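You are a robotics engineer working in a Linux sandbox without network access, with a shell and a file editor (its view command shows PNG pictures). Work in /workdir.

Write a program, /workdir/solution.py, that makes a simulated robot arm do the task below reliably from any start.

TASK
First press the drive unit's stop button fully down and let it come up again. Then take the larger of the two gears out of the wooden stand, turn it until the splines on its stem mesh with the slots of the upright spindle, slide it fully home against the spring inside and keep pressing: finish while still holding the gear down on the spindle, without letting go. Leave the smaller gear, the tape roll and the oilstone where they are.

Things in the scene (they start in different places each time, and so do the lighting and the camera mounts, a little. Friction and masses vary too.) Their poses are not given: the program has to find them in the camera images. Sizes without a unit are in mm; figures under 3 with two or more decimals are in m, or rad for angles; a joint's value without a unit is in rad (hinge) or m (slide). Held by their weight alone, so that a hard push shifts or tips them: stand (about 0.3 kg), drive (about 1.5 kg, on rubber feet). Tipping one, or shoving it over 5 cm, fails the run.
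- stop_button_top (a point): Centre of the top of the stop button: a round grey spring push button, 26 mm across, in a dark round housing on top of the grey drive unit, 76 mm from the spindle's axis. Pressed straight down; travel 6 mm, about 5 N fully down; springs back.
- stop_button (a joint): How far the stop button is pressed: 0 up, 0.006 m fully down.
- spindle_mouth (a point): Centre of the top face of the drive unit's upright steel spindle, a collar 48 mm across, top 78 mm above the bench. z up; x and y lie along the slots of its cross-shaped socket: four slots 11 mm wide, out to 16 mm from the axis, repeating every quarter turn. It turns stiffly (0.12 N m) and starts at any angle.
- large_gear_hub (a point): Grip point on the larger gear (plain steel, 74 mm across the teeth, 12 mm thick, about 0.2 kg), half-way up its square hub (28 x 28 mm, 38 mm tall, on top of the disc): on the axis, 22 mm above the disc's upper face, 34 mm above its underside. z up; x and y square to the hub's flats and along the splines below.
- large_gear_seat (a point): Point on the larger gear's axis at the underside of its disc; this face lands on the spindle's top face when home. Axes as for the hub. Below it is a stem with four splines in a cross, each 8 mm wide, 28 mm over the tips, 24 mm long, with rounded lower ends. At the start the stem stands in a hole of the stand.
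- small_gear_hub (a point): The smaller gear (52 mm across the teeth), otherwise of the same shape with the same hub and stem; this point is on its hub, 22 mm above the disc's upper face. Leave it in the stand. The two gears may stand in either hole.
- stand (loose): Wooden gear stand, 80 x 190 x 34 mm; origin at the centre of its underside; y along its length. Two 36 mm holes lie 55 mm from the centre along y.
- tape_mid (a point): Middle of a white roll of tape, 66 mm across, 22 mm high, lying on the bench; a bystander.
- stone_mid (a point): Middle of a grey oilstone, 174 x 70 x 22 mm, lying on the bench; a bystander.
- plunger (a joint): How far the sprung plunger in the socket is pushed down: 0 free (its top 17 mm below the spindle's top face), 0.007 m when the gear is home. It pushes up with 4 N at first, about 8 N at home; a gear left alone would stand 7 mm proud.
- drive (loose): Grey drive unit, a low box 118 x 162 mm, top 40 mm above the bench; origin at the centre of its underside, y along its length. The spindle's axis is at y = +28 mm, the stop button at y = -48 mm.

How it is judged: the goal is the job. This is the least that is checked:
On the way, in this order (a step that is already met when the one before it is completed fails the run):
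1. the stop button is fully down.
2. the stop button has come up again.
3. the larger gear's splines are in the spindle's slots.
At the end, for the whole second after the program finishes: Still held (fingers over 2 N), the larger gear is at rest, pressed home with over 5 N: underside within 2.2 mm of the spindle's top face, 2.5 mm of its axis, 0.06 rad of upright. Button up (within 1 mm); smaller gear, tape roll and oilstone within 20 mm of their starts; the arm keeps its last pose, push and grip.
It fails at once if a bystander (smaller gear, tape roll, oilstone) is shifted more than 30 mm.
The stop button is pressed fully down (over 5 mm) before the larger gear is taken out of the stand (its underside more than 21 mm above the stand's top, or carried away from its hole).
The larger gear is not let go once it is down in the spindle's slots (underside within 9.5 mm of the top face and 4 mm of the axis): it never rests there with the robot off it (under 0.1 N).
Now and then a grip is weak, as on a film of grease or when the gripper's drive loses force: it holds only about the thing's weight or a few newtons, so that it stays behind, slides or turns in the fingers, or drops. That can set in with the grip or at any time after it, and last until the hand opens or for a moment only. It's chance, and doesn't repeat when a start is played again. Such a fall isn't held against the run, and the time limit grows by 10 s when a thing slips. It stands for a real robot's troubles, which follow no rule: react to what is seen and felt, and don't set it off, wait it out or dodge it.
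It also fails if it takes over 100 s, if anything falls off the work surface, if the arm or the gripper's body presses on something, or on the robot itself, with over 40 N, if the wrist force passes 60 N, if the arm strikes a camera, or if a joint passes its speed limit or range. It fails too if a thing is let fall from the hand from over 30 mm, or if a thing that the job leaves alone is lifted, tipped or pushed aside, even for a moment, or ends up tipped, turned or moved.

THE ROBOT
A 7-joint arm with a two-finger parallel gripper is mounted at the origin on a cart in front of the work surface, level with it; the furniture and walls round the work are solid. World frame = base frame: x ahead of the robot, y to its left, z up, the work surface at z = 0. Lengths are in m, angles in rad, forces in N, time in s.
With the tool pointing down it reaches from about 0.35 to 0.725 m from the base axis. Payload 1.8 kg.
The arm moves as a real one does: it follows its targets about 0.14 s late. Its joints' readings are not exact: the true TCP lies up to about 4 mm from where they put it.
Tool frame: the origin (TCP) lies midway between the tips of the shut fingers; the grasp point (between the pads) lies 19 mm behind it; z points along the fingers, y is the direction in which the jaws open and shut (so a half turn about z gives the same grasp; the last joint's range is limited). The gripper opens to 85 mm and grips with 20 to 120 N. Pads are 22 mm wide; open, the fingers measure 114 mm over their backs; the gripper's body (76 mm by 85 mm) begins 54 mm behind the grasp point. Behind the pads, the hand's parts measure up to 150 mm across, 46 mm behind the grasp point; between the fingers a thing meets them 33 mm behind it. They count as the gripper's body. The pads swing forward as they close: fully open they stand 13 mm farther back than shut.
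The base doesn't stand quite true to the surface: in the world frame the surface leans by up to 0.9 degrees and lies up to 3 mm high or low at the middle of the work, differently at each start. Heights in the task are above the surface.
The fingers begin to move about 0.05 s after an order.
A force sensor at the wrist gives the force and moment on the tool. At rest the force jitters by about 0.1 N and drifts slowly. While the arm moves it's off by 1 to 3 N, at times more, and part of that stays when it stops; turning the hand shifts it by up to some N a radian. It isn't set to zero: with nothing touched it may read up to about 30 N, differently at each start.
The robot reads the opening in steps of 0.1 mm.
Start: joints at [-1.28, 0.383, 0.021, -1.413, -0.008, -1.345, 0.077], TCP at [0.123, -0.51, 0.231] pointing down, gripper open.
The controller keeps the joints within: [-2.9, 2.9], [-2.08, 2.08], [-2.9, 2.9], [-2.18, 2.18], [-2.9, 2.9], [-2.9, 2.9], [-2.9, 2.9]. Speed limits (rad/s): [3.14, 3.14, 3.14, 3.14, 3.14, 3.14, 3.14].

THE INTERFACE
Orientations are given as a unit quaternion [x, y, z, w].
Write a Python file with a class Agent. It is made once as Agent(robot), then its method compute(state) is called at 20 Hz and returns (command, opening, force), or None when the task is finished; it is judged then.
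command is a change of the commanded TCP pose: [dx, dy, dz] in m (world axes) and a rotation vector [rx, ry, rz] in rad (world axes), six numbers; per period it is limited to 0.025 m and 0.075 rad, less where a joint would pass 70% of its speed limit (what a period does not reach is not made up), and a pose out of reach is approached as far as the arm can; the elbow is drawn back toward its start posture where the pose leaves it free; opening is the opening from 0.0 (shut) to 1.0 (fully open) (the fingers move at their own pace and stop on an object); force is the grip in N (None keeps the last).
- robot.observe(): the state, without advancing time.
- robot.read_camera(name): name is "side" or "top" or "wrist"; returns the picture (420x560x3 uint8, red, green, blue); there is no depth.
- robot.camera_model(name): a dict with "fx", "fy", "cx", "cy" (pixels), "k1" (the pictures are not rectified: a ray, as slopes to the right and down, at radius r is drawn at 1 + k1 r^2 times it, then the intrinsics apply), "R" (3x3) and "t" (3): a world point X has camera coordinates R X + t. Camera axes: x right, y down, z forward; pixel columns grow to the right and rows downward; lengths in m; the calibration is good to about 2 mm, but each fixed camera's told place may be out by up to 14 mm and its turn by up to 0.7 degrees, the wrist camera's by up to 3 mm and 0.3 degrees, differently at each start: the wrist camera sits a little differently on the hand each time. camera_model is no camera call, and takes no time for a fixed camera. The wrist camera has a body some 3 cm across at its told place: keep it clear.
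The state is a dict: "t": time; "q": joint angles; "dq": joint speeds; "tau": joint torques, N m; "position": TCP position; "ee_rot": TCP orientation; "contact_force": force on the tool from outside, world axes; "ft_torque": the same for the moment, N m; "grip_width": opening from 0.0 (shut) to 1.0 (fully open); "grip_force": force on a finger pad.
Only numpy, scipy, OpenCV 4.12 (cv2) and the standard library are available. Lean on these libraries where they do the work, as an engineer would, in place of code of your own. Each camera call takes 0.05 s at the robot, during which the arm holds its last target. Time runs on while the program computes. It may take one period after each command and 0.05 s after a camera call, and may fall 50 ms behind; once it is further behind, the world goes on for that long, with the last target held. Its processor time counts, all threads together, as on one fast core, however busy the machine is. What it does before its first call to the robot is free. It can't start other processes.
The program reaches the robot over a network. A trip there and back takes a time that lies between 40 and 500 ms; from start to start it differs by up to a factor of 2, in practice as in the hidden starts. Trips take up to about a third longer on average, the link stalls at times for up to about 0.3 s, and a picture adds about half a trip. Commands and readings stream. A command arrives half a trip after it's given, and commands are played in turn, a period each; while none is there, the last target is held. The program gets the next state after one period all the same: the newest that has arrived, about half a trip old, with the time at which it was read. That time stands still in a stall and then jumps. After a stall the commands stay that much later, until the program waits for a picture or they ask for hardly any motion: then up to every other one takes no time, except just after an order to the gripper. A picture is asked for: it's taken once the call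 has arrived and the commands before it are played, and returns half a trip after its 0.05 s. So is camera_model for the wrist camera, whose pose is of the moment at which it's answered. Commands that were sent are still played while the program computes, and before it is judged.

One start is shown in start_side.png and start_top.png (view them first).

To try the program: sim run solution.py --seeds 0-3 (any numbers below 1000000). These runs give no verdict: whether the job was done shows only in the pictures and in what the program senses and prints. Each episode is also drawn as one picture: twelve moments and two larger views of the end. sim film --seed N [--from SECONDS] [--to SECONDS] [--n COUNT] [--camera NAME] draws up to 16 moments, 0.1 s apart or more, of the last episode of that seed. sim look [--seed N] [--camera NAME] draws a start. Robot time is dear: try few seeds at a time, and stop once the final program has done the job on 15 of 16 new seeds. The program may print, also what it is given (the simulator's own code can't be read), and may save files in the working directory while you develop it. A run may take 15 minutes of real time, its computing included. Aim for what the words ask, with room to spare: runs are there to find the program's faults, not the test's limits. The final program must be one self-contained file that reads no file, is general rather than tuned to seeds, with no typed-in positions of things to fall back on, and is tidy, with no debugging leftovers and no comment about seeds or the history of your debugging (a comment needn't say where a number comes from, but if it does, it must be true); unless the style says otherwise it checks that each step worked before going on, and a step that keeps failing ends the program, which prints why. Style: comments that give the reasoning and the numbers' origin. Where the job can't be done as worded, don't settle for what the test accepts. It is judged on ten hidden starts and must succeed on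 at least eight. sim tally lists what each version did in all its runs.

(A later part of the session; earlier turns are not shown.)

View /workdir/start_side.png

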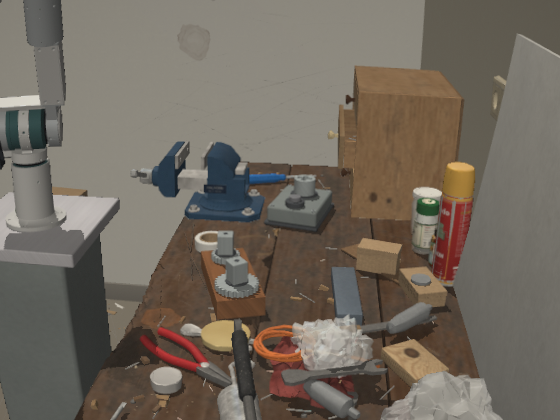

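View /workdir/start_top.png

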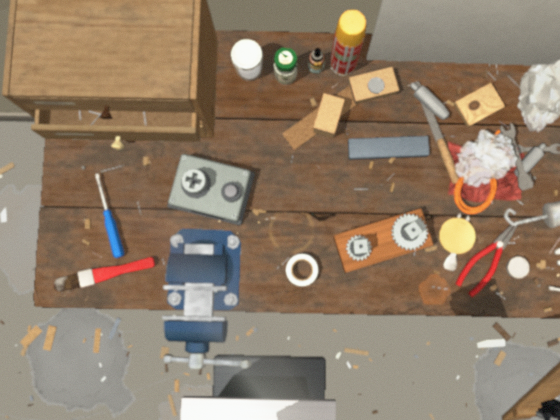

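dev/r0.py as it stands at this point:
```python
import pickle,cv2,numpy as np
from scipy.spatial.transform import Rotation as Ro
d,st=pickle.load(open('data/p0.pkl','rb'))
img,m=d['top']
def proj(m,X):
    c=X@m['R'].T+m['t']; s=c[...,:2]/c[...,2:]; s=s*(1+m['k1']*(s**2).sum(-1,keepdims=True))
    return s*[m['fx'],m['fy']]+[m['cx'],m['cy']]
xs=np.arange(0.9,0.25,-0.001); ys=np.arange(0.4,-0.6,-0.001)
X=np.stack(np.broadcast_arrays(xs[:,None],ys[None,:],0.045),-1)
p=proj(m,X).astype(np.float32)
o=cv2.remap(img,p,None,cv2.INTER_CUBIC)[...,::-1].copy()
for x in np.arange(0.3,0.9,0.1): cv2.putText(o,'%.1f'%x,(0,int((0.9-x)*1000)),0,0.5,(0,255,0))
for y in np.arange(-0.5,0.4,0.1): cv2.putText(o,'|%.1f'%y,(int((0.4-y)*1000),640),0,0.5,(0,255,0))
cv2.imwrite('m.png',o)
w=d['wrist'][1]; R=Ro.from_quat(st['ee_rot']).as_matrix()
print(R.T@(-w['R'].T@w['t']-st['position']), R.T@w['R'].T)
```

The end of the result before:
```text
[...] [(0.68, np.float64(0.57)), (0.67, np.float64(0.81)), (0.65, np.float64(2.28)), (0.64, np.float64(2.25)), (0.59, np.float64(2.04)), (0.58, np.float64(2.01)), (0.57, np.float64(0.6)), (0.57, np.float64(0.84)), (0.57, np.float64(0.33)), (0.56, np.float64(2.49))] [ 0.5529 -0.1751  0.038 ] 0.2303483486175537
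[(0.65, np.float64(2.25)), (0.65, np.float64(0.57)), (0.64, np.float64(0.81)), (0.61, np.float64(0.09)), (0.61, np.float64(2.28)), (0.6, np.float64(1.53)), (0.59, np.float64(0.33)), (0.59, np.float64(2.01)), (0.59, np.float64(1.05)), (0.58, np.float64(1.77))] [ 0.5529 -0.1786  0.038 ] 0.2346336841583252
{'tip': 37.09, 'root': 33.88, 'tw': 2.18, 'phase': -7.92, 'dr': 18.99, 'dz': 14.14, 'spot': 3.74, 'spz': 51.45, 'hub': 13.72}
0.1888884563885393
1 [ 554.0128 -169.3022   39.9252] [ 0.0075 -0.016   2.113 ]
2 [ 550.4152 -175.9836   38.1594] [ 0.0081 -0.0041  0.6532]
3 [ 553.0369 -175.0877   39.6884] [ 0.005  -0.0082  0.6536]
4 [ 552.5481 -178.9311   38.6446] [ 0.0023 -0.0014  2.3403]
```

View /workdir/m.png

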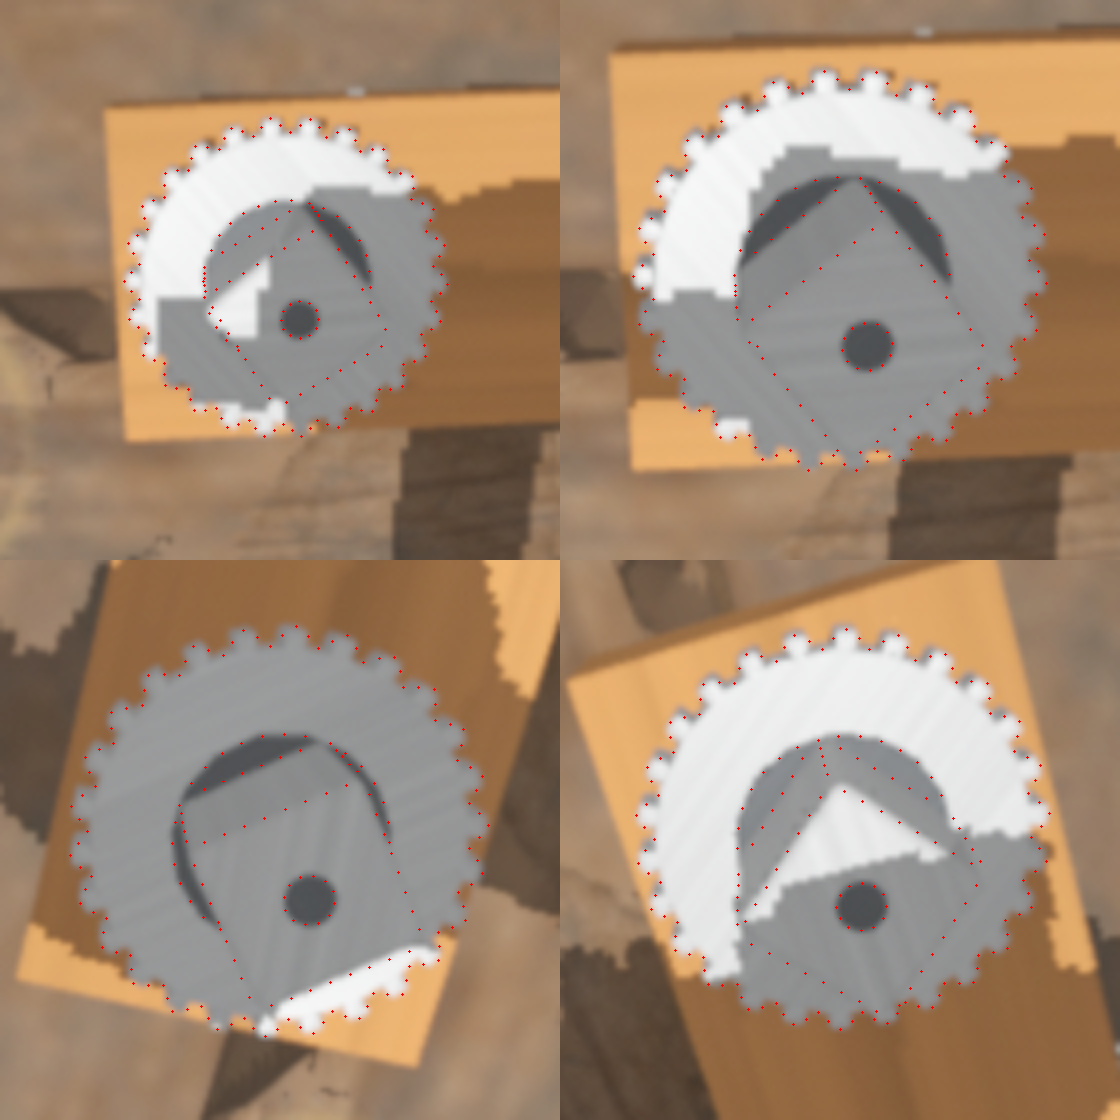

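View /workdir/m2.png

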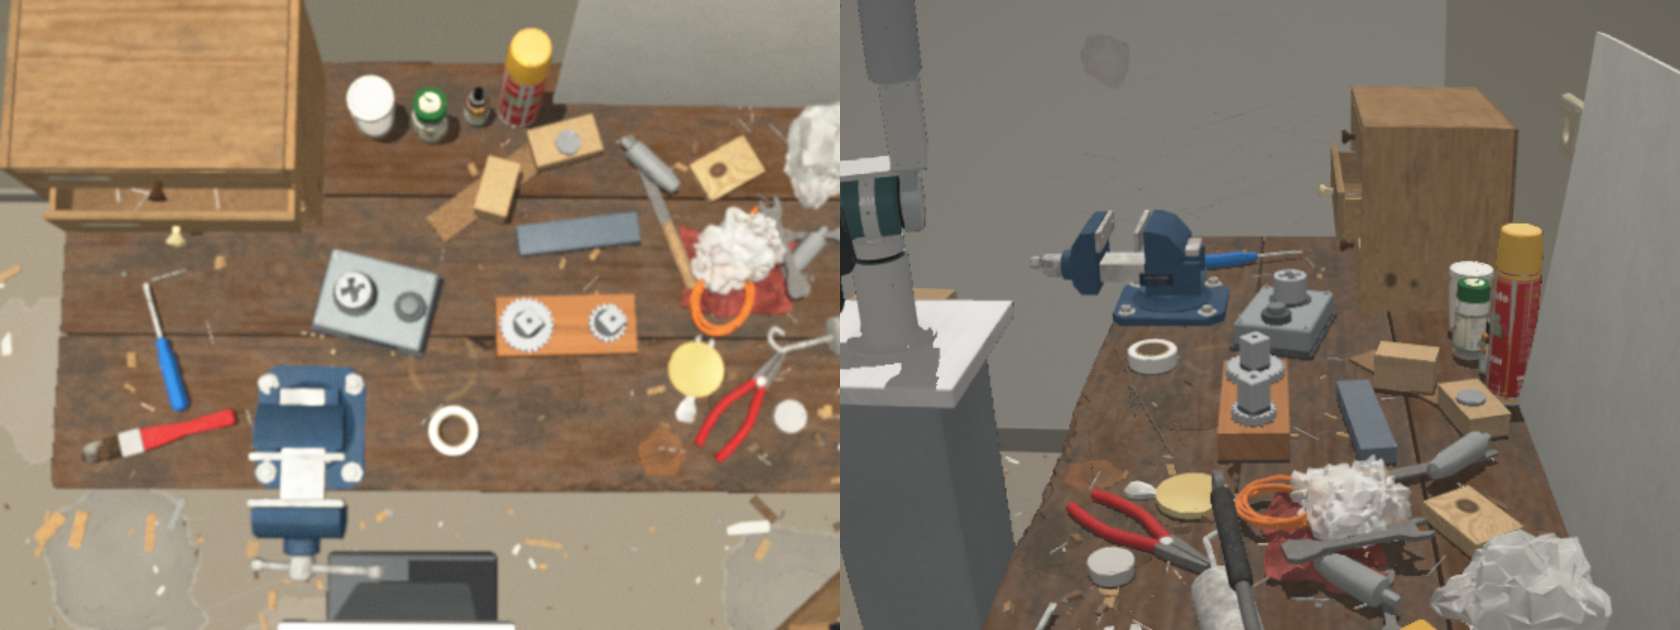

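```bash
cd /workdir; cat > solution.py <<'E'
"""Press the drive's stop button, then seat the larger gear on the spindle and hold it there.

The top camera gives rough places. The wrist camera gives exact ones, by fitting the edges of
simple models; the gear in the hand and the drive are measured in the same picture just before
meshing, so errors of the camera's mount and of the arm's readings cancel. Heights are felt.

Lengths are in m, except in the edge models, which are in mm. Sizes come from the task's
description unless marked "measured" (fitted to wrist pictures or read from the force sensor).
"""
from collections import deque

import cv2
import numpy as np
from scipy.optimize import least_squares
from scipy.spatial.transform import Rotation

cv2.setNumThreads(1)  # all threads' time is charged, so more of them gain nothing

MM = 1e-3
PERIOD = 0.05
QUARTER = np.pi / 2
UP = np.array([0.0, 0.0, 1.0])


class Failure(Exception):
    """A step that cannot be completed; ends the program with its message."""


# ---------------------------------------------------------------- geometry

def turn(rotvec):
    return cv2.Rodrigues(np.array(rotvec, float))[0]


def rotvec(matrix):
    return Rotation.from_matrix(matrix).as_rotvec()


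def unit(v):
    return v / np.linalg.norm(v, axis=-1, keepdims=True)


class Pose:
    """A rigid transform: a @ b composes, pose(points) maps points."""

    def __init__(self, p=(0, 0, 0), R=np.eye(3)):
        self.p, self.R = np.array(p, float), np.array(R, float)

    def __matmul__(self, other):
        return Pose(self(other.p), self.R @ other.R)

    def __call__(self, points):
        return np.asarray(points) @ self.R.T + self.p

    def inv(self):
        return Pose(-self.R.T @ self.p, self.R.T)

    def shifted(self, offset):
        return Pose(self.p + offset, self.R)

    def nudged(self, step):
        """Moved by a shift and a rotation vector in the parent's axes, as the robot's commands are."""
        return Pose(self.p + step[:3], turn(step[3:]) @ self.R)

    def step_to(self, other):
        return np.r_[other.p - self.p, rotvec(other.R @ self.R.T)]

    @property
    def yaw(self):
        return np.arctan2(self.R[1, 0], self.R[0, 0])

    @property
    def bearing(self):
        """Direction in which the pose lies from the robot's base."""
        return np.arctan2(self.p[1], self.p[0])


def along_z(height=0.0, angle=0.0):
    return Pose(UP * height, turn(UP * angle))


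FLIP = Pose(R=turn([np.pi, 0, 0]))  # from an upright frame to the hand pointing down on it


def hand_down(p, yaw):
    """The hand pointing straight down, with its camera on the side that `yaw` points to."""
    return Pose(p, turn(UP * yaw)) @ FLIP


def quarter_turned(pose, yaw):
    """Of the four poses in which a hub or a cross looks the same, the one that faces nearest `yaw`."""
    facing = np.array([np.cos(yaw), np.sin(yaw), 0])
    return max((pose @ along_z(angle=i * QUARTER) for i in range(4)), key=lambda p: p.R[:, 0] @ facing)


# ---------------------------------------------------------------- edge models (mm)
# An edge is sampled as rows of [point, tangent]; a solid is a test for points inside it.

def circle(radius, z, x=0, y=0, count=40):
    a = np.linspace(0, 2 * np.pi, count, endpoint=False)
    return np.c_[x + radius * np.cos(a), y + radius * np.sin(a), np.full(count, z), -np.sin(a), np.cos(a), 0 * a]


def segment(a, b, count):
    a, b = np.array(a, float), np.array(b, float)
    share = (np.arange(count)[:, None] + 0.5) / count
    return np.c_[a + share * (b - a), np.tile(unit(b - a), (count, 1))]


def around(edges, count):
    """The edges repeated evenly about z."""
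    edges = np.vstack(edges)
    turns = [turn(UP * 2 * np.pi * i / count) for i in range(count)]
    return np.vstack([np.c_[edges[:, :3] @ R.T, edges[:, 3:] @ R.T] for R in turns])


def rectangle(half_x, half_y, z, corner, count):
    return around([segment((half_x, corner - half_y, z), (half_x, half_y - corner, z), count),
                   segment((corner - half_x, half_y, z), (half_x - corner, half_y, z), count)], 2)


def cylinder(radius, low, high, y=0):
    return lambda p: (np.hypot(p[..., 0], p[..., 1] - y) < radius) & (p[..., 2] > low) & (p[..., 2] < high)


def post(half, low, high):
    return lambda p: (np.abs(p[..., :2]).max(axis=-1) < half) & (p[..., 2] > low) & (p[..., 2] < high)


class Shape:
    """The edges by which a thing is recognised, and the solids of it that can hide them."""

    def __init__(self, edges, solids=()):
        edges = np.vstack(edges)
        self.points, self.tangents, self.solids = edges[:, :3] * MM, edges[:, 3:], solids

    def hides(self, points, eye):
        rays = points[:, None] + unit(eye - points)[:, None] * np.geomspace(1.5 * MM, 80 * MM, 24)[:, None]
        hidden = np.zeros(len(points), bool)
        for solid in self.solids:
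            hidden |= solid(rays / MM).any(axis=1)
        return hidden


# The drive, from the centre of its underside. Measured: lid, screws, the ring round the spindle's
# foot, the button's housing and the button's height.
MOUTH = Pose([0, 28 * MM, 78 * MM])
BUTTON = Pose([0, -48 * MM, 58 * MM])
BUTTON_TRAVEL = 6 * MM
LID_EDGES = [rectangle(54.7, 74.7, 38, 6, 16), circle(30.8, 41.5, y=28), circle(21.1, 49.3, y=-48)]
DRIVE_FROM_AFAR = Shape(LID_EDGES)
DRIVE = Shape(LID_EDGES + [circle(23.6, 78, y=28)]
              + [circle(1.55, 43, x, y, 12) for x in (-46, 46) for y in (-66, 66)],
              [cylinder(23.2, 40, 77.8, y=28), cylinder(12.7, 40, 57.8, y=-48)])
BUTTON_RIM = Shape([circle(13.2, 0)])
SLOTS = Shape([around([segment((6.5, y, 0), (14.5, y, 0), 6) for y in (-5.5, 5.5)], 4)])

# The larger gear, from the centre of its disc's underside. Measured: 26 teeth, two of them in line
# with a pair of the hub's flats; a dark boss between disc and hub; a dark spot on top of the hub.
TEETH = 26
STEM_LENGTH = 24 * MM
DISC_TOP = 12 * MM
BOSS_TOP = 15 * MM
HUB_TOP = 53 * MM
HUB_WIDTH = 28 * MM
GEAR_SOLIDS = [post(13.8, 12, 52.8), cylinder(33.5, 0, 11.8)]
TOOTH_EDGES = around([[37, 0, 12, 0, 1, 0], [35.5, 2.2, 12, 1, 0, 0], [35.5, -2.2, 12, 1, 0, 0],
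                      circle(33.9, 12, count=2 * TEETH)[1]], TEETH)
ROUND_EDGES = [circle(19, 15, count=32), circle(3.8, 53.3, count=12)]
HUB_EDGES = [rectangle(14, 14, 53, 1, 8), rectangle(14, 14, 15, 3, 6), around([segment((14, 14, 17), (14, 14, 51), 5)], 4)]
DISC = Shape([TOOTH_EDGES] + ROUND_EDGES, [cylinder(16, 15, 53)])
HUB = Shape(HUB_EDGES, GEAR_SOLIDS)
GEAR = Shape([TOOTH_EDGES] + ROUND_EDGES + HUB_EDGES, GEAR_SOLIDS)

# The stand with the larger gear in its +y hole; from afar the teeth blur into a circle.
LARGE_HOLE = Pose([0, 55 * MM, 34 * MM])
STAND_FROM_AFAR = Shape([rectangle(40, 95, 34, 2, 20), circle(36, 46, y=55), circle(25, 46, y=-55)])


# ---------------------------------------------------------------- vision

def edge_field(log_image, faint):
    """Per pixel, the doubled direction of the edge there, as a vector of length 0 (none) to 1.

    Anything stronger than `faint` counts alike, so an edge in the hand's shadow weighs as much
    as the shadow's own outline.
    """
    gx, gy = (cv2.Sobel(log_image, -1, *order, scale=0.125) for order in ((1, 0), (0, 1)))
    mean = np.full((1, 3), 1 / 3)
    xx, yy, xy = (cv2.transform(product, mean) for product in (gx * gx, gy * gy, gx * gy))
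    return np.dstack([yy - xx, -2 * xy]) / (xx + yy + faint ** 2)[..., None]


def doubled(directions):
    angle = 2 * np.arctan2(directions[:, 1], directions[:, 0])
    return np.c_[np.cos(angle), np.sin(angle)]


def sample(image, pixels, method=cv2.INTER_LINEAR):
    grid = pixels.astype(np.float32).reshape(-1, pixels.shape[-2], 2)
    return cv2.remap(image, grid, None, method).reshape(pixels.shape[:-1] + image.shape[2:])


def hand_mask(image):
    """The gripper in a wrist picture: what is nearly black and joins the lower border."""
    _, labels = cv2.connectedComponents((image.max(axis=2) < 60).astype(np.uint8))
    return np.isin(labels, np.setdiff1d(labels[-1], [0]))


class View:
    """A picture, and the camera's pose when it was taken (`mount`, on the `carrier`)."""

    def __init__(self, image, lens, mount, carrier=None):
        self.lens, self.mount, self.carrier = lens, mount, carrier or Pose()
        self.log = np.log(image.astype(np.float32) + 10)  # contrast is then alike in light and shadow
        self.field = edge_field(self.log, 0.012)
        blind = hand_mask(image) if carrier else np.zeros(image.shape[:2], bool)
        self.clear = cv2.erode((~blind).astype(np.uint8), np.ones((7, 7), np.uint8), borderValue=0)
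        self.blockers = []  # (shape, pose) of things that stand in front of others

    @property
    def camera(self):
        return self.carrier @ self.mount

    def project(self, points):
        local = self.camera.inv()(points)
        slope = np.clip(local[..., :2] / local[..., 2:], -1.0, 1.0)  # beyond the picture, k1 would fold rays back in
        slope *= 1 + self.lens["k1"] * (slope ** 2).sum(axis=-1, keepdims=True)
        return slope * [self.lens["fx"], self.lens["fy"]] + [self.lens["cx"], self.lens["cy"]]

    def draw(self, shape, pose):
        """The model points in sight: their indices, pixels, and edge directions in the picture."""
        points, eye = pose(shape.points), self.camera.p
        pixels = self.project(points)
        seen = sample(self.clear, pixels, cv2.INTER_NEAREST) > 0
        for blocker, place in [(shape, pose)] + [b for b in self.blockers if b[0].solids is not shape.solids]:
            seen &= ~blocker.hides(place.inv()(points), place.inv()(eye))
        along = unit(self.project(pose(shape.points + 0.1 * MM * shape.tangents)) - pixels)
        return np.flatnonzero(seen), pixels[seen], along[seen]

    def support(self, shape, pose):
        """How well the picture bears out a pose: about 0 for a wrong one, toward 1 for sharp edges all round."""
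        index, pixels, along = self.draw(shape, pose)
        if len(index) < 0.1 * len(shape.points):
            return 0.0
        return float((sample(self.field, pixels) * doubled(along)).sum(axis=1).mean())

    def scan(self, shape, poses, reach, cell, faint=0.015):
        """Slide each pose up to `reach` in x and y to its best match; returns (score, pose), best first.

        Picture and model are both cast onto a level plane with cells of size `cell`, where
        sliding is a plain correlation.
        """
        eye = self.camera.p
        z = np.mean([pose(shape.points)[:, 2].mean() for pose in poses])

        def cast(points):
            return (eye + (points - eye) * (z - eye[2]) / (points[:, 2:] - eye[2]))[:, :2]

        drawings = []
        for pose in poses:
            seen = ~shape.hides(shape.points, pose.inv()(eye))
            at = cast(pose(shape.points[seen]))
            drawings.append((at, doubled(cast(pose(shape.points[seen] + MM * shape.tangents[seen])) - at)))
        everything = np.vstack([at for at, _ in drawings])
        low = everything.min(axis=0)
        size = np.round((everything.max(axis=0) - low) / cell).astype(int) + 1
        margin = np.round(np.broadcast_to(reach, 2) / cell).astype(int)
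        xs, ys = (low[i] + cell * np.arange(-margin[i], size[i] + margin[i]) for i in (0, 1))
        pixels = self.project(np.stack(np.broadcast_arrays(xs, ys[:, None], z), axis=-1))
        field = edge_field(cv2.GaussianBlur(sample(self.log, pixels), (0, 0), 0.8), faint)
        field *= sample(self.clear, pixels, cv2.INTER_NEAREST)[..., None]
        found = []
        for pose, (at, directions) in zip(poses, drawings):
            template = np.zeros((size[1], size[0], 2), np.float32)
            column, row = np.round((at - low) / cell).astype(int).T
            np.add.at(template, (row, column), directions / len(at))
            _, score, _, place = cv2.minMaxLoc(cv2.matchTemplate(field, template, cv2.TM_CCORR))
            found.append((score, pose.shifted([*((place - margin) * cell), 0])))
        return sorted(found, key=lambda match: -match[0])

    def match(self, shape, pose, reach):
        """Pair model points with edges up to `reach` pixels across; returns the misfit as a function of the pose."""
        index, pixels, along = self.draw(shape, pose)
        if not len(index):
            return lambda _: np.zeros(0)
        normal = along[:, ::-1] * [1, -1]
        steps = np.arange(-reach - 0.75, reach + 0.76, 0.25)
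        lines = pixels[:, None] + steps[:, None] * normal[:, None]
        profile = sum(sample(self.log, lines + side * along[:, None], cv2.INTER_CUBIC) for side in (-0.7, 0.7)) / 2
        slope = np.linalg.norm(profile[:, 4:] - profile[:, :-4], axis=2)
        before, here, after, steps = slope[:, :-2], slope[:, 1:-1], slope[:, 2:], steps[3:-3]
        # Of the slope's peaks, a near one is preferred to a merely stronger one.
        peaks = (here > before) & (here >= after) & (here > 0.015)
        merit = peaks * np.minimum(here, 0.1) * np.exp(-(steps / reach) ** 2)
        best = np.arange(len(index)), merit.argmax(axis=1)
        bend = np.maximum(2 * here[best] - before[best] - after[best], 1e-9)
        offset = steps[best[1]] + 0.125 * (after[best] - before[best]) / bend
        good = merit[best] > 0
        points, edges, normal = shape.points[index[good]], (pixels + offset[:, None] * normal)[good], normal[good]
        return lambda trial: ((self.project(trial(points)) - edges) * normal).sum(axis=1)


def spread(shift, height, tilt, spin):
    return np.array([shift, shift, height, tilt, tilt, spin])


def fit(views, shape, guess, doubt, mount_doubt=None, reaches=(3, 2, 1.5)):
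    """Refine a pose on the edges of the views. `doubt` is how far each of its six numbers may be out.

    With `mount_doubt` the camera's mount, which the views share, is refined in place as well.
    """
    mount = views[0].mount
    told = Pose(mount.p, mount.R)

    def unpack(x):
        if mount_doubt is not None:
            trial = told.nudged(x[6:] * mount_doubt)
            mount.p, mount.R = trial.p, trial.R
        return guess.nudged(x[:6] * doubt)

    def residuals(x, misfits, reach):
        pose = unpack(x)
        errors = np.concatenate([misfit(pose) for misfit in misfits])
        # Edges far out of line (shadows, clutter) must lose their pull, while the prior x keeps its own.
        return np.r_[errors / np.sqrt(1 + (4 * errors / reach) ** 2), x]

    x = np.zeros(6 if mount_doubt is None else 12)
    for reach in reaches:
        misfits = [view.match(shape, unpack(x), reach) for view in views]
        x = least_squares(residuals, x, args=(misfits, reach), max_nfev=8, ftol=1e-3).x
    return unpack(x)


def best_turn(views, shape, pose, angles):
    """The turn about the pose's axis that the views bear out best, and its lead over clearly different turns."""
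    scores = np.array([np.mean([view.support(shape, pose @ along_z(angle=a)) for view in views]) for a in angles])
    best = scores.argmax()
    apart = np.abs((angles - angles[best] + QUARTER / 2) % QUARTER - QUARTER / 2)
    return pose @ along_z(angle=angles[best]), scores[best] - scores[apart > 0.2].max()


def survey(view, shape, name):
    """Find a thing on the bench, anywhere in front of the robot and within the arm's reach."""
    middle, reach, cell = [0.54, 0, 0], [0.19, 0.5], 2.5 * MM
    poses = [Pose(middle, turn(UP * yaw)) for yaw in np.radians(np.arange(0, 360, 6))]
    rough = view.scan(shape, poses, reach, 1.6 * cell, faint=0.04)[:4]
    # The outline fits equally well end for end, so the close look tries both ways round.
    yaws = np.radians([-3, 0, 3, 177, 180, 183])
    score, pose = max((view.scan(shape, [pose @ along_z(angle=yaw) for yaw in yaws], 10 * MM, 0.6 * cell, faint=0.02)[0]
                       for _, pose in rough), key=lambda match: match[0])
    if score < 0.35:
        raise Failure(f"the top camera does not show the {name}")
    return pose


def find_drive(view, guess):
    """The drive's pose in one wrist view, from a guess as rough as the top camera's."""
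    poses = [guess.shifted(UP * z) @ along_z(angle=a) for z in (-4 * MM, 4 * MM) for a in np.arange(-0.09, 0.1, 0.03)]
    rough = view.scan(DRIVE, poses, 45 * MM, 1.25 * MM)[0][1]
    pose = fit([view], DRIVE, rough, spread(10 * MM, 10 * MM, 0.015, 0.1))
    return pose if view.support(DRIVE, pose) > 0.45 else None


def find_upright_gear(view, guess, reach):
    """The pose of the gear standing about as `guess` does, within `reach` of it; its turn is by the teeth alone."""
    poses = [guess @ along_z(angle=a) for a in np.arange(6) / 6 * 2 * np.pi / TEETH]
    rough = view.scan(DISC, poses, reach, 0.7 * MM)[0][1]
    pose = fit([view], DISC, rough, spread(10 * MM, 4 * MM, 0.015, 0.1), reaches=(2, 1.5))
    return pose if view.support(DISC, pose) > 0.35 else None


def square_to_hub(views, pose):
    """Turn a pose that fits the teeth, tooth by tooth, until it fits the hub too."""
    return best_turn(views, HUB, pose, np.arange(TEETH // 2) * 2 * np.pi / TEETH)[0]


# ---------------------------------------------------------------- the arm

FULL_OPENING = 85 * MM
GRIP_FORCE = 80.0
STIFFNESS = 4.0 / MM  # N/m, measured pressing down: the arm gives way like a spring


class Arm:
    """Motions, written as generators that yield one command per period."""

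    def __init__(self, robot):
        self.robot = robot
        self.history = deque(maxlen=40)
        self.update(robot.observe())
        self.opening, self.grip = FULL_OPENING, GRIP_FORCE
        self.lens = robot.camera_model("wrist")
        self.mount = self.pose.inv() @ Pose(self.lens["t"], self.lens["R"]).inv()
        # Commands are increments on a target that cannot be read. `sent` sums them, and the
        # median of where the arm came to rest relative to that sum gives the target.
        self.sent = self.pose
        self.rests = deque(maxlen=7)
        self.bias = np.zeros(6)

    def update(self, state):
        self.state = state
        self.pose = Pose(state["position"], Rotation.from_quat(state["ee_rot"]).as_matrix())
        self.history.append((state["t"], self.pose, np.array(state["contact_force"])))

    @property
    def target(self):
        return self.sent.nudged(self.bias)

    @property
    def time(self):
        return self.state["t"]

    @property
    def width(self):
        return self.state["grip_width"] * FULL_OPENING

    def force(self, span=0.1):
        return np.mean([force for t, _, force in self.history if t >= self.time - span], axis=0)

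    def travel(self, span):
        """How far the hand has strayed from its present pose in the last `span` s; a turn counts at 0.2 m."""
        return max(np.linalg.norm(self.pose.step_to(pose) * [1, 1, 1, 0.2, 0.2, 0.2])
                   for t, pose, _ in self.history if t >= self.time - span)

    def send(self, step):
        self.sent = self.sent.nudged(step)
        yield step

    def wait(self, duration):
        end = self.time + duration
        while self.time < end:
            yield np.zeros(6)

    def move(self, goal, speed=0.3, spin=1.3):
        """A straight move with a soft start and stop; the peak speeds stay inside the limits per period."""
        step = self.target.step_to(goal)
        length, angle = np.linalg.norm(step[:3]), np.linalg.norm(step[3:])
        duration = max(1.5 * length / speed, 1.5 * angle / spin, np.sqrt(6 * length / 0.8), 0.2)
        share = np.linspace(0, 1, int(duration / PERIOD) + 2)
        for part in np.diff(share ** 2 * (3 - 2 * share)):
            yield from self.send(part * step)

    def settle(self, touching=False):
        """Wait until the last command has come back over the link as a reading, and the hand is still."""
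        yield from self.wait(0.9)
        deadline = self.time + 2.0
        while self.time < deadline and (self.travel(0.3) > 0.3 * MM or self.time - self.history[-2][0] > 0.25):
            yield np.zeros(6)
        if not touching:
            self.rests.append(self.sent.step_to(self.pose))
            self.bias = np.median(self.rests, axis=0)

    def look(self, goal=None):
        """Go to `goal` and take a wrist picture. Readings lag pictures, so the hand has to be still."""
        if goal:
            yield from self.move(goal)
        for _ in range(3):
            yield from self.settle()
            before, view = self.pose, self.picture()
            if np.linalg.norm(self.pose.p - before.p) < 0.8 * MM:
                break
        return view

    def picture(self):
        image = self.robot.read_camera("wrist")
        self.update(self.robot.observe())
        return View(image, self.lens, self.mount, self.pose)

    def push(self, direction, distance, limit, zero, speed=8 * MM, lead=5 * MM):
        """Advance until the force against the hand passes `limit` (True) or `distance` is covered (False).

        The force is known up to a second late. So the target never runs more than `lead` ahead of
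        the reading, which bounds the force at about STIFFNESS * lead however late the link is.
        """
        start, deadline = self.target.p, self.time + 4.0 + 3 * distance / speed
        while (zero - self.force()) @ direction < limit:
            reached, asked = (self.pose.p - start) @ direction, (self.target.p - start) @ direction
            if reached >= distance or self.time > deadline:
                return False
            yield from self.send(np.r_[direction * np.clip(reached + lead - asked, 0, speed * PERIOD), 0, 0, 0])
        return True

    def set_fingers(self, opening):
        self.opening = opening
        yield from self.wait(0.9)
        deadline, last = self.time + 2.0, np.inf
        while abs(self.width - last) > 0.2 * MM and self.time < deadline:
            last = self.width
            yield from self.wait(0.15)


# ---------------------------------------------------------------- the job

LOOK_HEIGHT = 0.16  # of the fingertips: the whole drive is then in the wrist picture
STRADDLE = 46 * MM  # opening that clears the boss (38 mm) and still lands the tips on the disc
TIP_SWING = 2 * MM  # how much farther forward the tips stand on the hub than at STRADDLE
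TIP_HEIGHT = BOSS_TOP + 1 * MM  # above the gear's underside; puts the grasp point mid-hub
GRASP = along_z(TIP_HEIGHT) @ FLIP  # the hand, in the gear's frame
HOVER = STEM_LENGTH + 8 * MM  # of the gear's underside above the spindle, for the last look
HOLD_FORCE = 20.0  # N: well over the spring's 8 N and the 5 N asked for, a third of the wrist's limit
ATTEMPTS = 3


class Agent:
    def __init__(self, robot):
        self.robot = robot
        self.arm = Arm(robot)
        self.steps = self.job()
        self.drive = self.slots = None
        self.drive_views = []

    def compute(self, state):
        self.arm.update(state)
        try:
            command = next(self.steps, None)
        except Failure as failure:
            print(f"Giving up at {self.arm.time:.1f} s: {failure}")
            return None
        return None if command is None else (command, self.arm.opening / FULL_OPENING, self.arm.grip)

    def report(self, text):
        print(f"{self.arm.time:5.1f} s  {text}")

    def job(self):
        lens = self.robot.camera_model("top")
        top = View(self.robot.read_camera("top"), lens, Pose(lens["t"], lens["R"]).inv())
        rough_drive = survey(top, DRIVE_FROM_AFAR, "drive")
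        rough_gear = survey(top, STAND_FROM_AFAR, "stand") @ LARGE_HOLE
        yield np.zeros(6)

        yield from self.measure_drive(rough_drive)
        yield from self.work_button()
        self.measure_slots()
        # The top camera's error is much the same at the stand as at the drive.
        gear = yield from self.locate_gear(Pose(rough_gear.p + self.drive.p - rough_drive.p, self.drive.R))
        held = yield from self.pick(gear)
        yield from self.seat(held)

    # ------------------------------------------------------------ drive and button

    def measure_drive(self, rough):
        """Fit the drive in two views. The hand turns 2.2 rad between them, which shows up the camera's true mount.

        The hand stands off to the side, so its shadow misses the spindle, and over the button's
        end, since tall things may stand beyond the spindle.
        """
        self.drive = rough
        self.arm.opening = 0.0
        sightings = []
        for offset, yaw in (([-0.04, -0.07], 0.0), ([0.04, -0.02], -2.2)):
            goal = hand_down(self.drive([*offset, LOOK_HEIGHT]), self.drive.bearing + yaw)
            for attempt in range(ATTEMPTS):
                view = yield from self.arm.look(goal.shifted(UP * 0.03 * attempt))
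                seen = find_drive(view, self.drive)
                if seen:
                    break
            else:
                raise Failure("the wrist camera does not show the drive")
            self.drive = seen
            self.drive_views.append(view)
            sightings.append(seen)
        self.calibrate(sightings)

    def calibrate(self, sightings):
        """Correct the camera's mount so that the sightings of the drive agree, then refit on all edges."""
        mount, views = self.arm.mount, self.drive_views
        doubt = spread(2 * MM, 2 * MM, 0.003, 0.003)  # the told mount is out by up to 3 mm and 0.3 degrees
        in_camera = [view.camera.inv() @ seen for view, seen in zip(views, sightings)]

        def disagreement(x):
            drive, trial = self.drive.nudged(x[:6]), mount.nudged(x[6:] * doubt)
            gaps = [drive.step_to(view.carrier @ trial @ seen) / spread(0.2 * MM, 0.5 * MM, 0.01, 0.002)
                    for view, seen in zip(views, in_camera)]
            return np.concatenate(gaps + [x[6:]])

        x = least_squares(disagreement, np.zeros(12), x_scale="jac").x
        better = mount.nudged(x[6:] * doubt)
        mount.p, mount.R = better.p, better.R
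        self.drive = fit(views, DRIVE, self.drive.nudged(x[:6]), spread(5 * MM, 5 * MM, 0.02, 0.02), doubt / 2, (2, 1.5))

    def work_button(self):
        """Press the button to its stop with the shut fingertips, and see that it comes up again."""
        arm = self.arm
        for _ in range(ATTEMPTS):
            button = self.drive @ BUTTON
            yaw = self.drive.bearing - 1.4
            yield from arm.move(hand_down(button.p + UP * 45 * MM, yaw))
            yield from arm.move(hand_down(button.p + UP * 8 * MM, yaw), speed=0.1)
            yield from arm.settle()
            zero = arm.force(0.3)
            # Twice the button's 5 N can only come from a hard stop.
            stopped = yield from arm.push(-UP, 22 * MM, 10.0, zero)
            yield from arm.wait(0.2)
            # A spring felt on the way to the stop tells the button from anything else.
            stop = arm.pose.p[2]
            stroke = [force[2] - zero[2] for _, pose, force in arm.history if 0.5 * MM < pose.p[2] - stop < 4 * MM]
            pressed = stopped and stop < button.p[2] and len(stroke) > 0 and np.median(stroke) > 1.0
            yield from arm.move(arm.target.shifted(UP * 45 * MM), speed=0.1)

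            view = yield from arm.look(hand_down(self.drive([0.0, -0.075, 0.125]), self.drive.bearing - 0.3))
            self.drive_views.append(view)
            self.drive = find_drive(view, self.drive) or self.drive
            button = self.drive @ BUTTON
            risen = view.support(BUTTON_RIM, button) > view.support(BUTTON_RIM, button @ along_z(-BUTTON_TRAVEL))
            if pressed and risen:
                self.report("button pressed to its stop, and up again")
                return
        raise Failure("the button does not come up again" if pressed else "the button's stroke was not felt")

    def measure_slots(self):
        mouth = self.drive @ MOUTH
        slots, lead = best_turn(self.drive_views, SLOTS, mouth, np.radians(np.arange(0, 90, 2)))
        self.slots = self.drive.inv() @ fit(self.drive_views, SLOTS, slots, spread(1e-6, 1e-6, 1e-6, 0.05), reaches=(1.5,))
        self.report(f"slots seen at {np.degrees(self.slots.yaw):.1f} degrees to the drive (lead {lead:.2f})")

    # ------------------------------------------------------------ the gear

    def locate_gear(self, guess):
        """Find the gear from beside it, out of the hand's shadow, then again from where the grasp begins."""
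        arm = self.arm
        arm.opening = STRADDLE
        for attempt in range(ATTEMPTS):
            beside = hand_down(guess.p + UP * (0.1 + 0.02 * attempt), guess.bearing - 0.3) @ Pose([-0.05, 0.06, 0])
            first = yield from arm.look(beside)
            gear = find_upright_gear(first, guess, 35 * MM)
            if gear:
                gear = square_to_hub([first], gear)
                above = quarter_turned(gear, gear.bearing - 0.9) @ along_z(HUB_TOP + 20 * MM) @ FLIP
                second = yield from arm.look(above)
                gear = find_upright_gear(second, gear, 8 * MM)
            if gear:
                return square_to_hub([first, second], gear)
        raise Failure("the wrist camera does not show the larger gear")

    def pick(self, gear):
        """Grip the hub, lift the gear clear, and return its pose in the hand."""
        arm = self.arm
        gear = quarter_turned(gear, arm.pose.yaw)
        axis = gear.R[:, 2]
        yield from arm.move(gear @ along_z(HUB_TOP + 12 * MM) @ FLIP, speed=0.1)
        yield from arm.move(gear @ along_z(DISC_TOP + 5 * MM) @ FLIP, speed=0.06)
        yield from arm.settle()
        if not (yield from arm.push(-axis, 15 * MM, 5.0, arm.force(0.3), speed=6 * MM, lead=4 * MM)):
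            raise Failure("the gear's disc was not felt")
        self.report(f"disc felt {(gear.inv()(arm.pose.p)[2] - DISC_TOP) / MM:.1f} mm from where it was seen")
        rise = (arm.pose.p - arm.target.p) @ axis + TIP_HEIGHT - DISC_TOP + TIP_SWING
        yield from arm.move(arm.target.shifted(axis * rise), speed=0.03)
        yield from arm.settle()
        yield from arm.set_fingers(0.0)
        self.report(f"grip {arm.width / MM:.1f} mm, {arm.state['grip_force']:.0f} N")
        yield from arm.move(arm.target.shifted(axis * 30 * MM), speed=0.06)
        height = (self.drive @ MOUTH).p[2] + HOVER + TIP_HEIGHT
        view = yield from arm.look(Pose([*arm.target.p[:2], height], arm.target.R))
        held = self.gear_in_hand(view, GRASP.inv())
        if not held:
            raise Failure("the gear is not in the hand")
        return held

    def gear_in_hand(self, view, held):
        """The gear's pose in the hand, starting from `held`; None if it is not there."""
        if abs(self.arm.width - HUB_WIDTH) > 3 * MM:
            return None
        guess = view.carrier @ held
        poses = [guess @ along_z(-slid, angle) for slid in np.arange(-3, 22, 3) * MM for angle in (0, QUARTER)]
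        rough = view.scan(GEAR, poses, 6 * MM, 0.6 * MM)[0][1]
        gear = fit([view], GEAR, rough, spread(3 * MM, 3 * MM, 0.02, 0.02))
        return view.carrier.inv() @ gear if view.support(GEAR, gear) > 0.3 else None

    def seat(self, held):
        arm = self.arm

        def hand_at(height):
            camera_side = quarter_turned(arm.target @ held, arm.target.yaw)
            slots = quarter_turned(self.drive @ self.slots, self.drive.bearing - 1.4)
            return slots @ along_z(height) @ camera_side.inv() @ arm.target

        view = yield from arm.look(hand_at(HOVER))
        held = self.gear_in_hand(view, held)
        if not held:
            raise Failure("the gear is not in the hand")
        view.blockers.append((GEAR, view.carrier @ held))
        self.drive = fit([view], DRIVE, self.drive, spread(3 * MM, 0.5 * MM, 0.002, 0.01))
        axis = self.drive.R[:, 2]
        yield from arm.move(hand_at(STEM_LENGTH + 3 * MM), speed=0.03)
        yield from arm.settle()
        zero = arm.force(0.3)
        yield from arm.push(-axis, 40 * MM, 14.0, zero, lead=5.5 * MM)
        yield from arm.settle(touching=True)
        force = (arm.force() - zero) @ axis
        yield from arm.move(arm.target.shifted(axis * (force - HOLD_FORCE) / STIFFNESS))
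        yield from arm.settle(touching=True)
        gap = (self.drive @ MOUTH).inv()((arm.pose @ held).p)
        self.report(f"gear at {gap / MM} mm, force {arm.force() - zero}")
E
cat > dev/suffix.py <<'E'


# ---- development recorder
import pickle, time as _time, os as _os
np.set_printoptions(precision=2, suppress=True, linewidth=170)
_Agent = Agent
class _Rec:
    def __init__(s, r): s.r=r; s.pics=[]
    def observe(s): return s.r.observe()
    def camera_model(s,n): return s.r.camera_model(n)
    def read_camera(s,n):
        im=s.r.read_camera(n); s.pics.append((n,im,dict(s.r.observe()), s.r.camera_model(n) if n!='wrist' else None)); return im
class Agent(_Agent):
    def __init__(s, robot):
        s.rec=_Rec(robot); s.log=[]; s.notes=[]
        super().__init__(s.rec)
        s.mount0=(s.arm.mount.p.copy(),s.arm.mount.R.copy())
        s.tag='%06d'%(abs(s.arm.lens['fx']*1e4)%1e6)
    def compute(s,st):
        t0=_time.process_time()
        try: c=super().compute(st)
        except Exception:
            import traceback; print(traceback.format_exc()); c=None
        s.log.append((dict(st),s.arm.target.p,s.arm.opening,_time.process_time()-t0))
        if c is None:
            print('tag',s.tag,'mount corr',(s.arm.mount.p-s.mount0[0])*1000,rotvec(s.arm.mount.R@s.mount0[1].T)*1000,'cpu',np.array([l[3] for l in s.log if l[3]>0.06]))
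            pickle.dump(dict(pics=s.rec.pics,log=s.log,lens=s.arm.lens,mount0=s.mount0,mount=(s.arm.mount.p,s.arm.mount.R),drive=s.drive and (s.drive.p,s.drive.R),slots=s.slots and (s.slots.p,s.slots.R)),open('/workdir/data/run_%s.pkl'%s.tag,'wb'))
        return c
E
cat > dev/t1.py <<'E'
import sys,pickle,glob,time; sys.path.insert(0,'/workdir')
from solution import *
np.set_printoptions(precision=3, suppress=True, linewidth=170)
d,st=pickle.load(open('data/p0.pkl','rb')); lens=d['top'][1]
O=[]
for f in sys.argv[1:]:
    im=cv2.imread(f)[...,::-1].copy(); v=View(im,lens,Pose(lens['t'],lens['R']).inv()); t=time.time()
    o=im[...,::-1].copy(); out=[]
    for sh in (DRIVE_FROM_AFAR,STAND_FROM_AFAR):
        p=survey(v,sh,'x'); 
        r=v.scan(sh,[p,p@along_z(angle=np.pi)],.01,.0015,.02)
        out+=[p.p[:2],round(np.degrees(p.yaw)),round(r[0][0],2),round(r[1][0],2)]
        for a in v.draw(sh,p)[1]: o[int(a[1]+.5),int(a[0]+.5)]=(0,0,255)
    print(f,*out,round(time.time()-t,2)); O.append(o[120:300,150:470])
while len(O)%5: O.append(O[0]*0)
cv2.imwrite('m.png',np.vstack([np.hstack(O[i:i+5]) for i in range(0,len(O),5)]))
E
for s in $(seq 6 28); do sim look --seed $s --camera top >/dev/null; done; python3 dev/t1.py start_top.png pics/look_{1..6}.png pics/look_{9..31}.png
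```

View /workdir/m.png

```text
start_top.png [0.62  0.118] -15 0.88 0.53 [ 0.511 -0.239] -162 0.85 0.52 0.59
pics/look_1.png [0.595 0.03 ] -15 0.91 0.52 [ 0.56  -0.228] 0 0.87 0.58 0.57
pics/look_2.png [0.612 0.141] 12 0.89 0.5 [ 0.549 -0.19 ] -177 0.84 0.58 0.62
pics/look_3.png [0.592 0.048] -12 0.87 0.49 [ 0.568 -0.242] -9 0.85 0.6 0.64
pics/look_4.png [0.585 0.036] 3 0.92 0.53 [ 0.541 -0.228] 9 0.89 0.58 0.62
pics/look_5.png [0.59  0.086] -12 0.91 0.53 [ 0.508 -0.193] -165 0.88 0.52 0.62
pics/look_6.png [0.608 0.081] 6 0.9 0.53 [ 0.551 -0.22 ] -174 0.88 0.55 0.56
pics/look_9.png [0.611 0.058] -6 0.91 0.55 [ 0.555 -0.202] -174 0.9 0.58 0.58
pics/look_10.png [0.614 0.1  ] -6 0.92 0.52 [ 0.527 -0.187] 177 0.86 0.55 0.61
pics/look_11.png [0.579 0.14 ] 9 0.92 0.52 [ 0.525 -0.218] 165 0.9 0.53 0.65
pics/look_12.png [0.615 0.032] 6 0.91 0.54 [ 0.571 -0.21 ] -21 0.87 0.55 0.65
pics/look_13.png [0.616 0.06 ] -9 0.9 0.55 [ 0.516 -0.185] 0 0.85 0.57 0.64
pics/look_14.png [0.563 0.07 ] -15 0.88 0.49 [ 0.547 -0.256] 18 0.86 0.53 0.58
pics/look_15.png [0.592 0.133] -12 0.92 0.54 [ 0.511 -0.198] 15 0.88 0.51 0.62
pics/look_16.png [0.625 0.111] -6 0.92 0.54 [ 0.592 -0.222] 18 0.88 0.58 0.57
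pics/look_17.png [0.591 0.059] 12 0.94 0.52 [ 0.527 -0.205] 0 0.87 0.58 0.51
pics/look_18.png [0.606 0.106] -15 0.91 0.54 [ 0.509 -0.213] -3 0.85 0.55 0.51
pics/look_19.png [0.606 0.057] -6 0.91 0.55 [ 0.505 -0.2  ] -18 0.87 0.56 0.52
pics/look_20.png [0.623 0.03 ] -3 0.93 0.51 [ 0.543 -0.231] 9 0.84 0.56 0.53
pics/look_21.png [0.6   0.068] 12 0.92 0.5 [ 0.568 -0.24 ] 15 0.88 0.56 0.54
pics/look_22.png [0.587 0.128] -12 0.91 0.5 [ 0.553 -0.195] 174 0.9 0.59 0.54
pics/look_23.png [0.587 0.083] 3 0.89 0.51 [ 0.508 -0.235] -171 0.85 0.49 0.54
pics/look_24.png [0.577 0.049] -9 0.88 0.56 [ 0.516 -0.202] 168 0.87 0.61 0.55
pics/look_25.png [0.574 0.032] 3 0.92 0.55 [ 0.556 -0.198] -18 0.9 0.55 0.53
pics/look_26.png [0.617 0.108] -15 0.84 0.53 [ 0.567 -0.219] -174 0.87 0.51 0.54
pics/look_27.png [0.601 0.051] 0 0.92 0.53 [ 0.553 -0.207] -171 0.87 0.57 0.54
pics/look_28.png [0.592 0.026] -6 0.91 0.5 [ 0.517 -0.172] -18 0.83 0.55 0.53
pics/look_29.png [0.589 0.048] 6 0.9 0.54 [ 0.535 -0.204] 3 0.88 0.58 0.55
pics/look_30.png [0.62  0.065] -6 0.91 0.56 [ 0.568 -0.236] 171 0.87 0.58 0.57
pics/look_31.png [0.607 0.144] -12 0.9 0.55 [ 0.527 -0.176] 3 0.89 0.58 0.57
```

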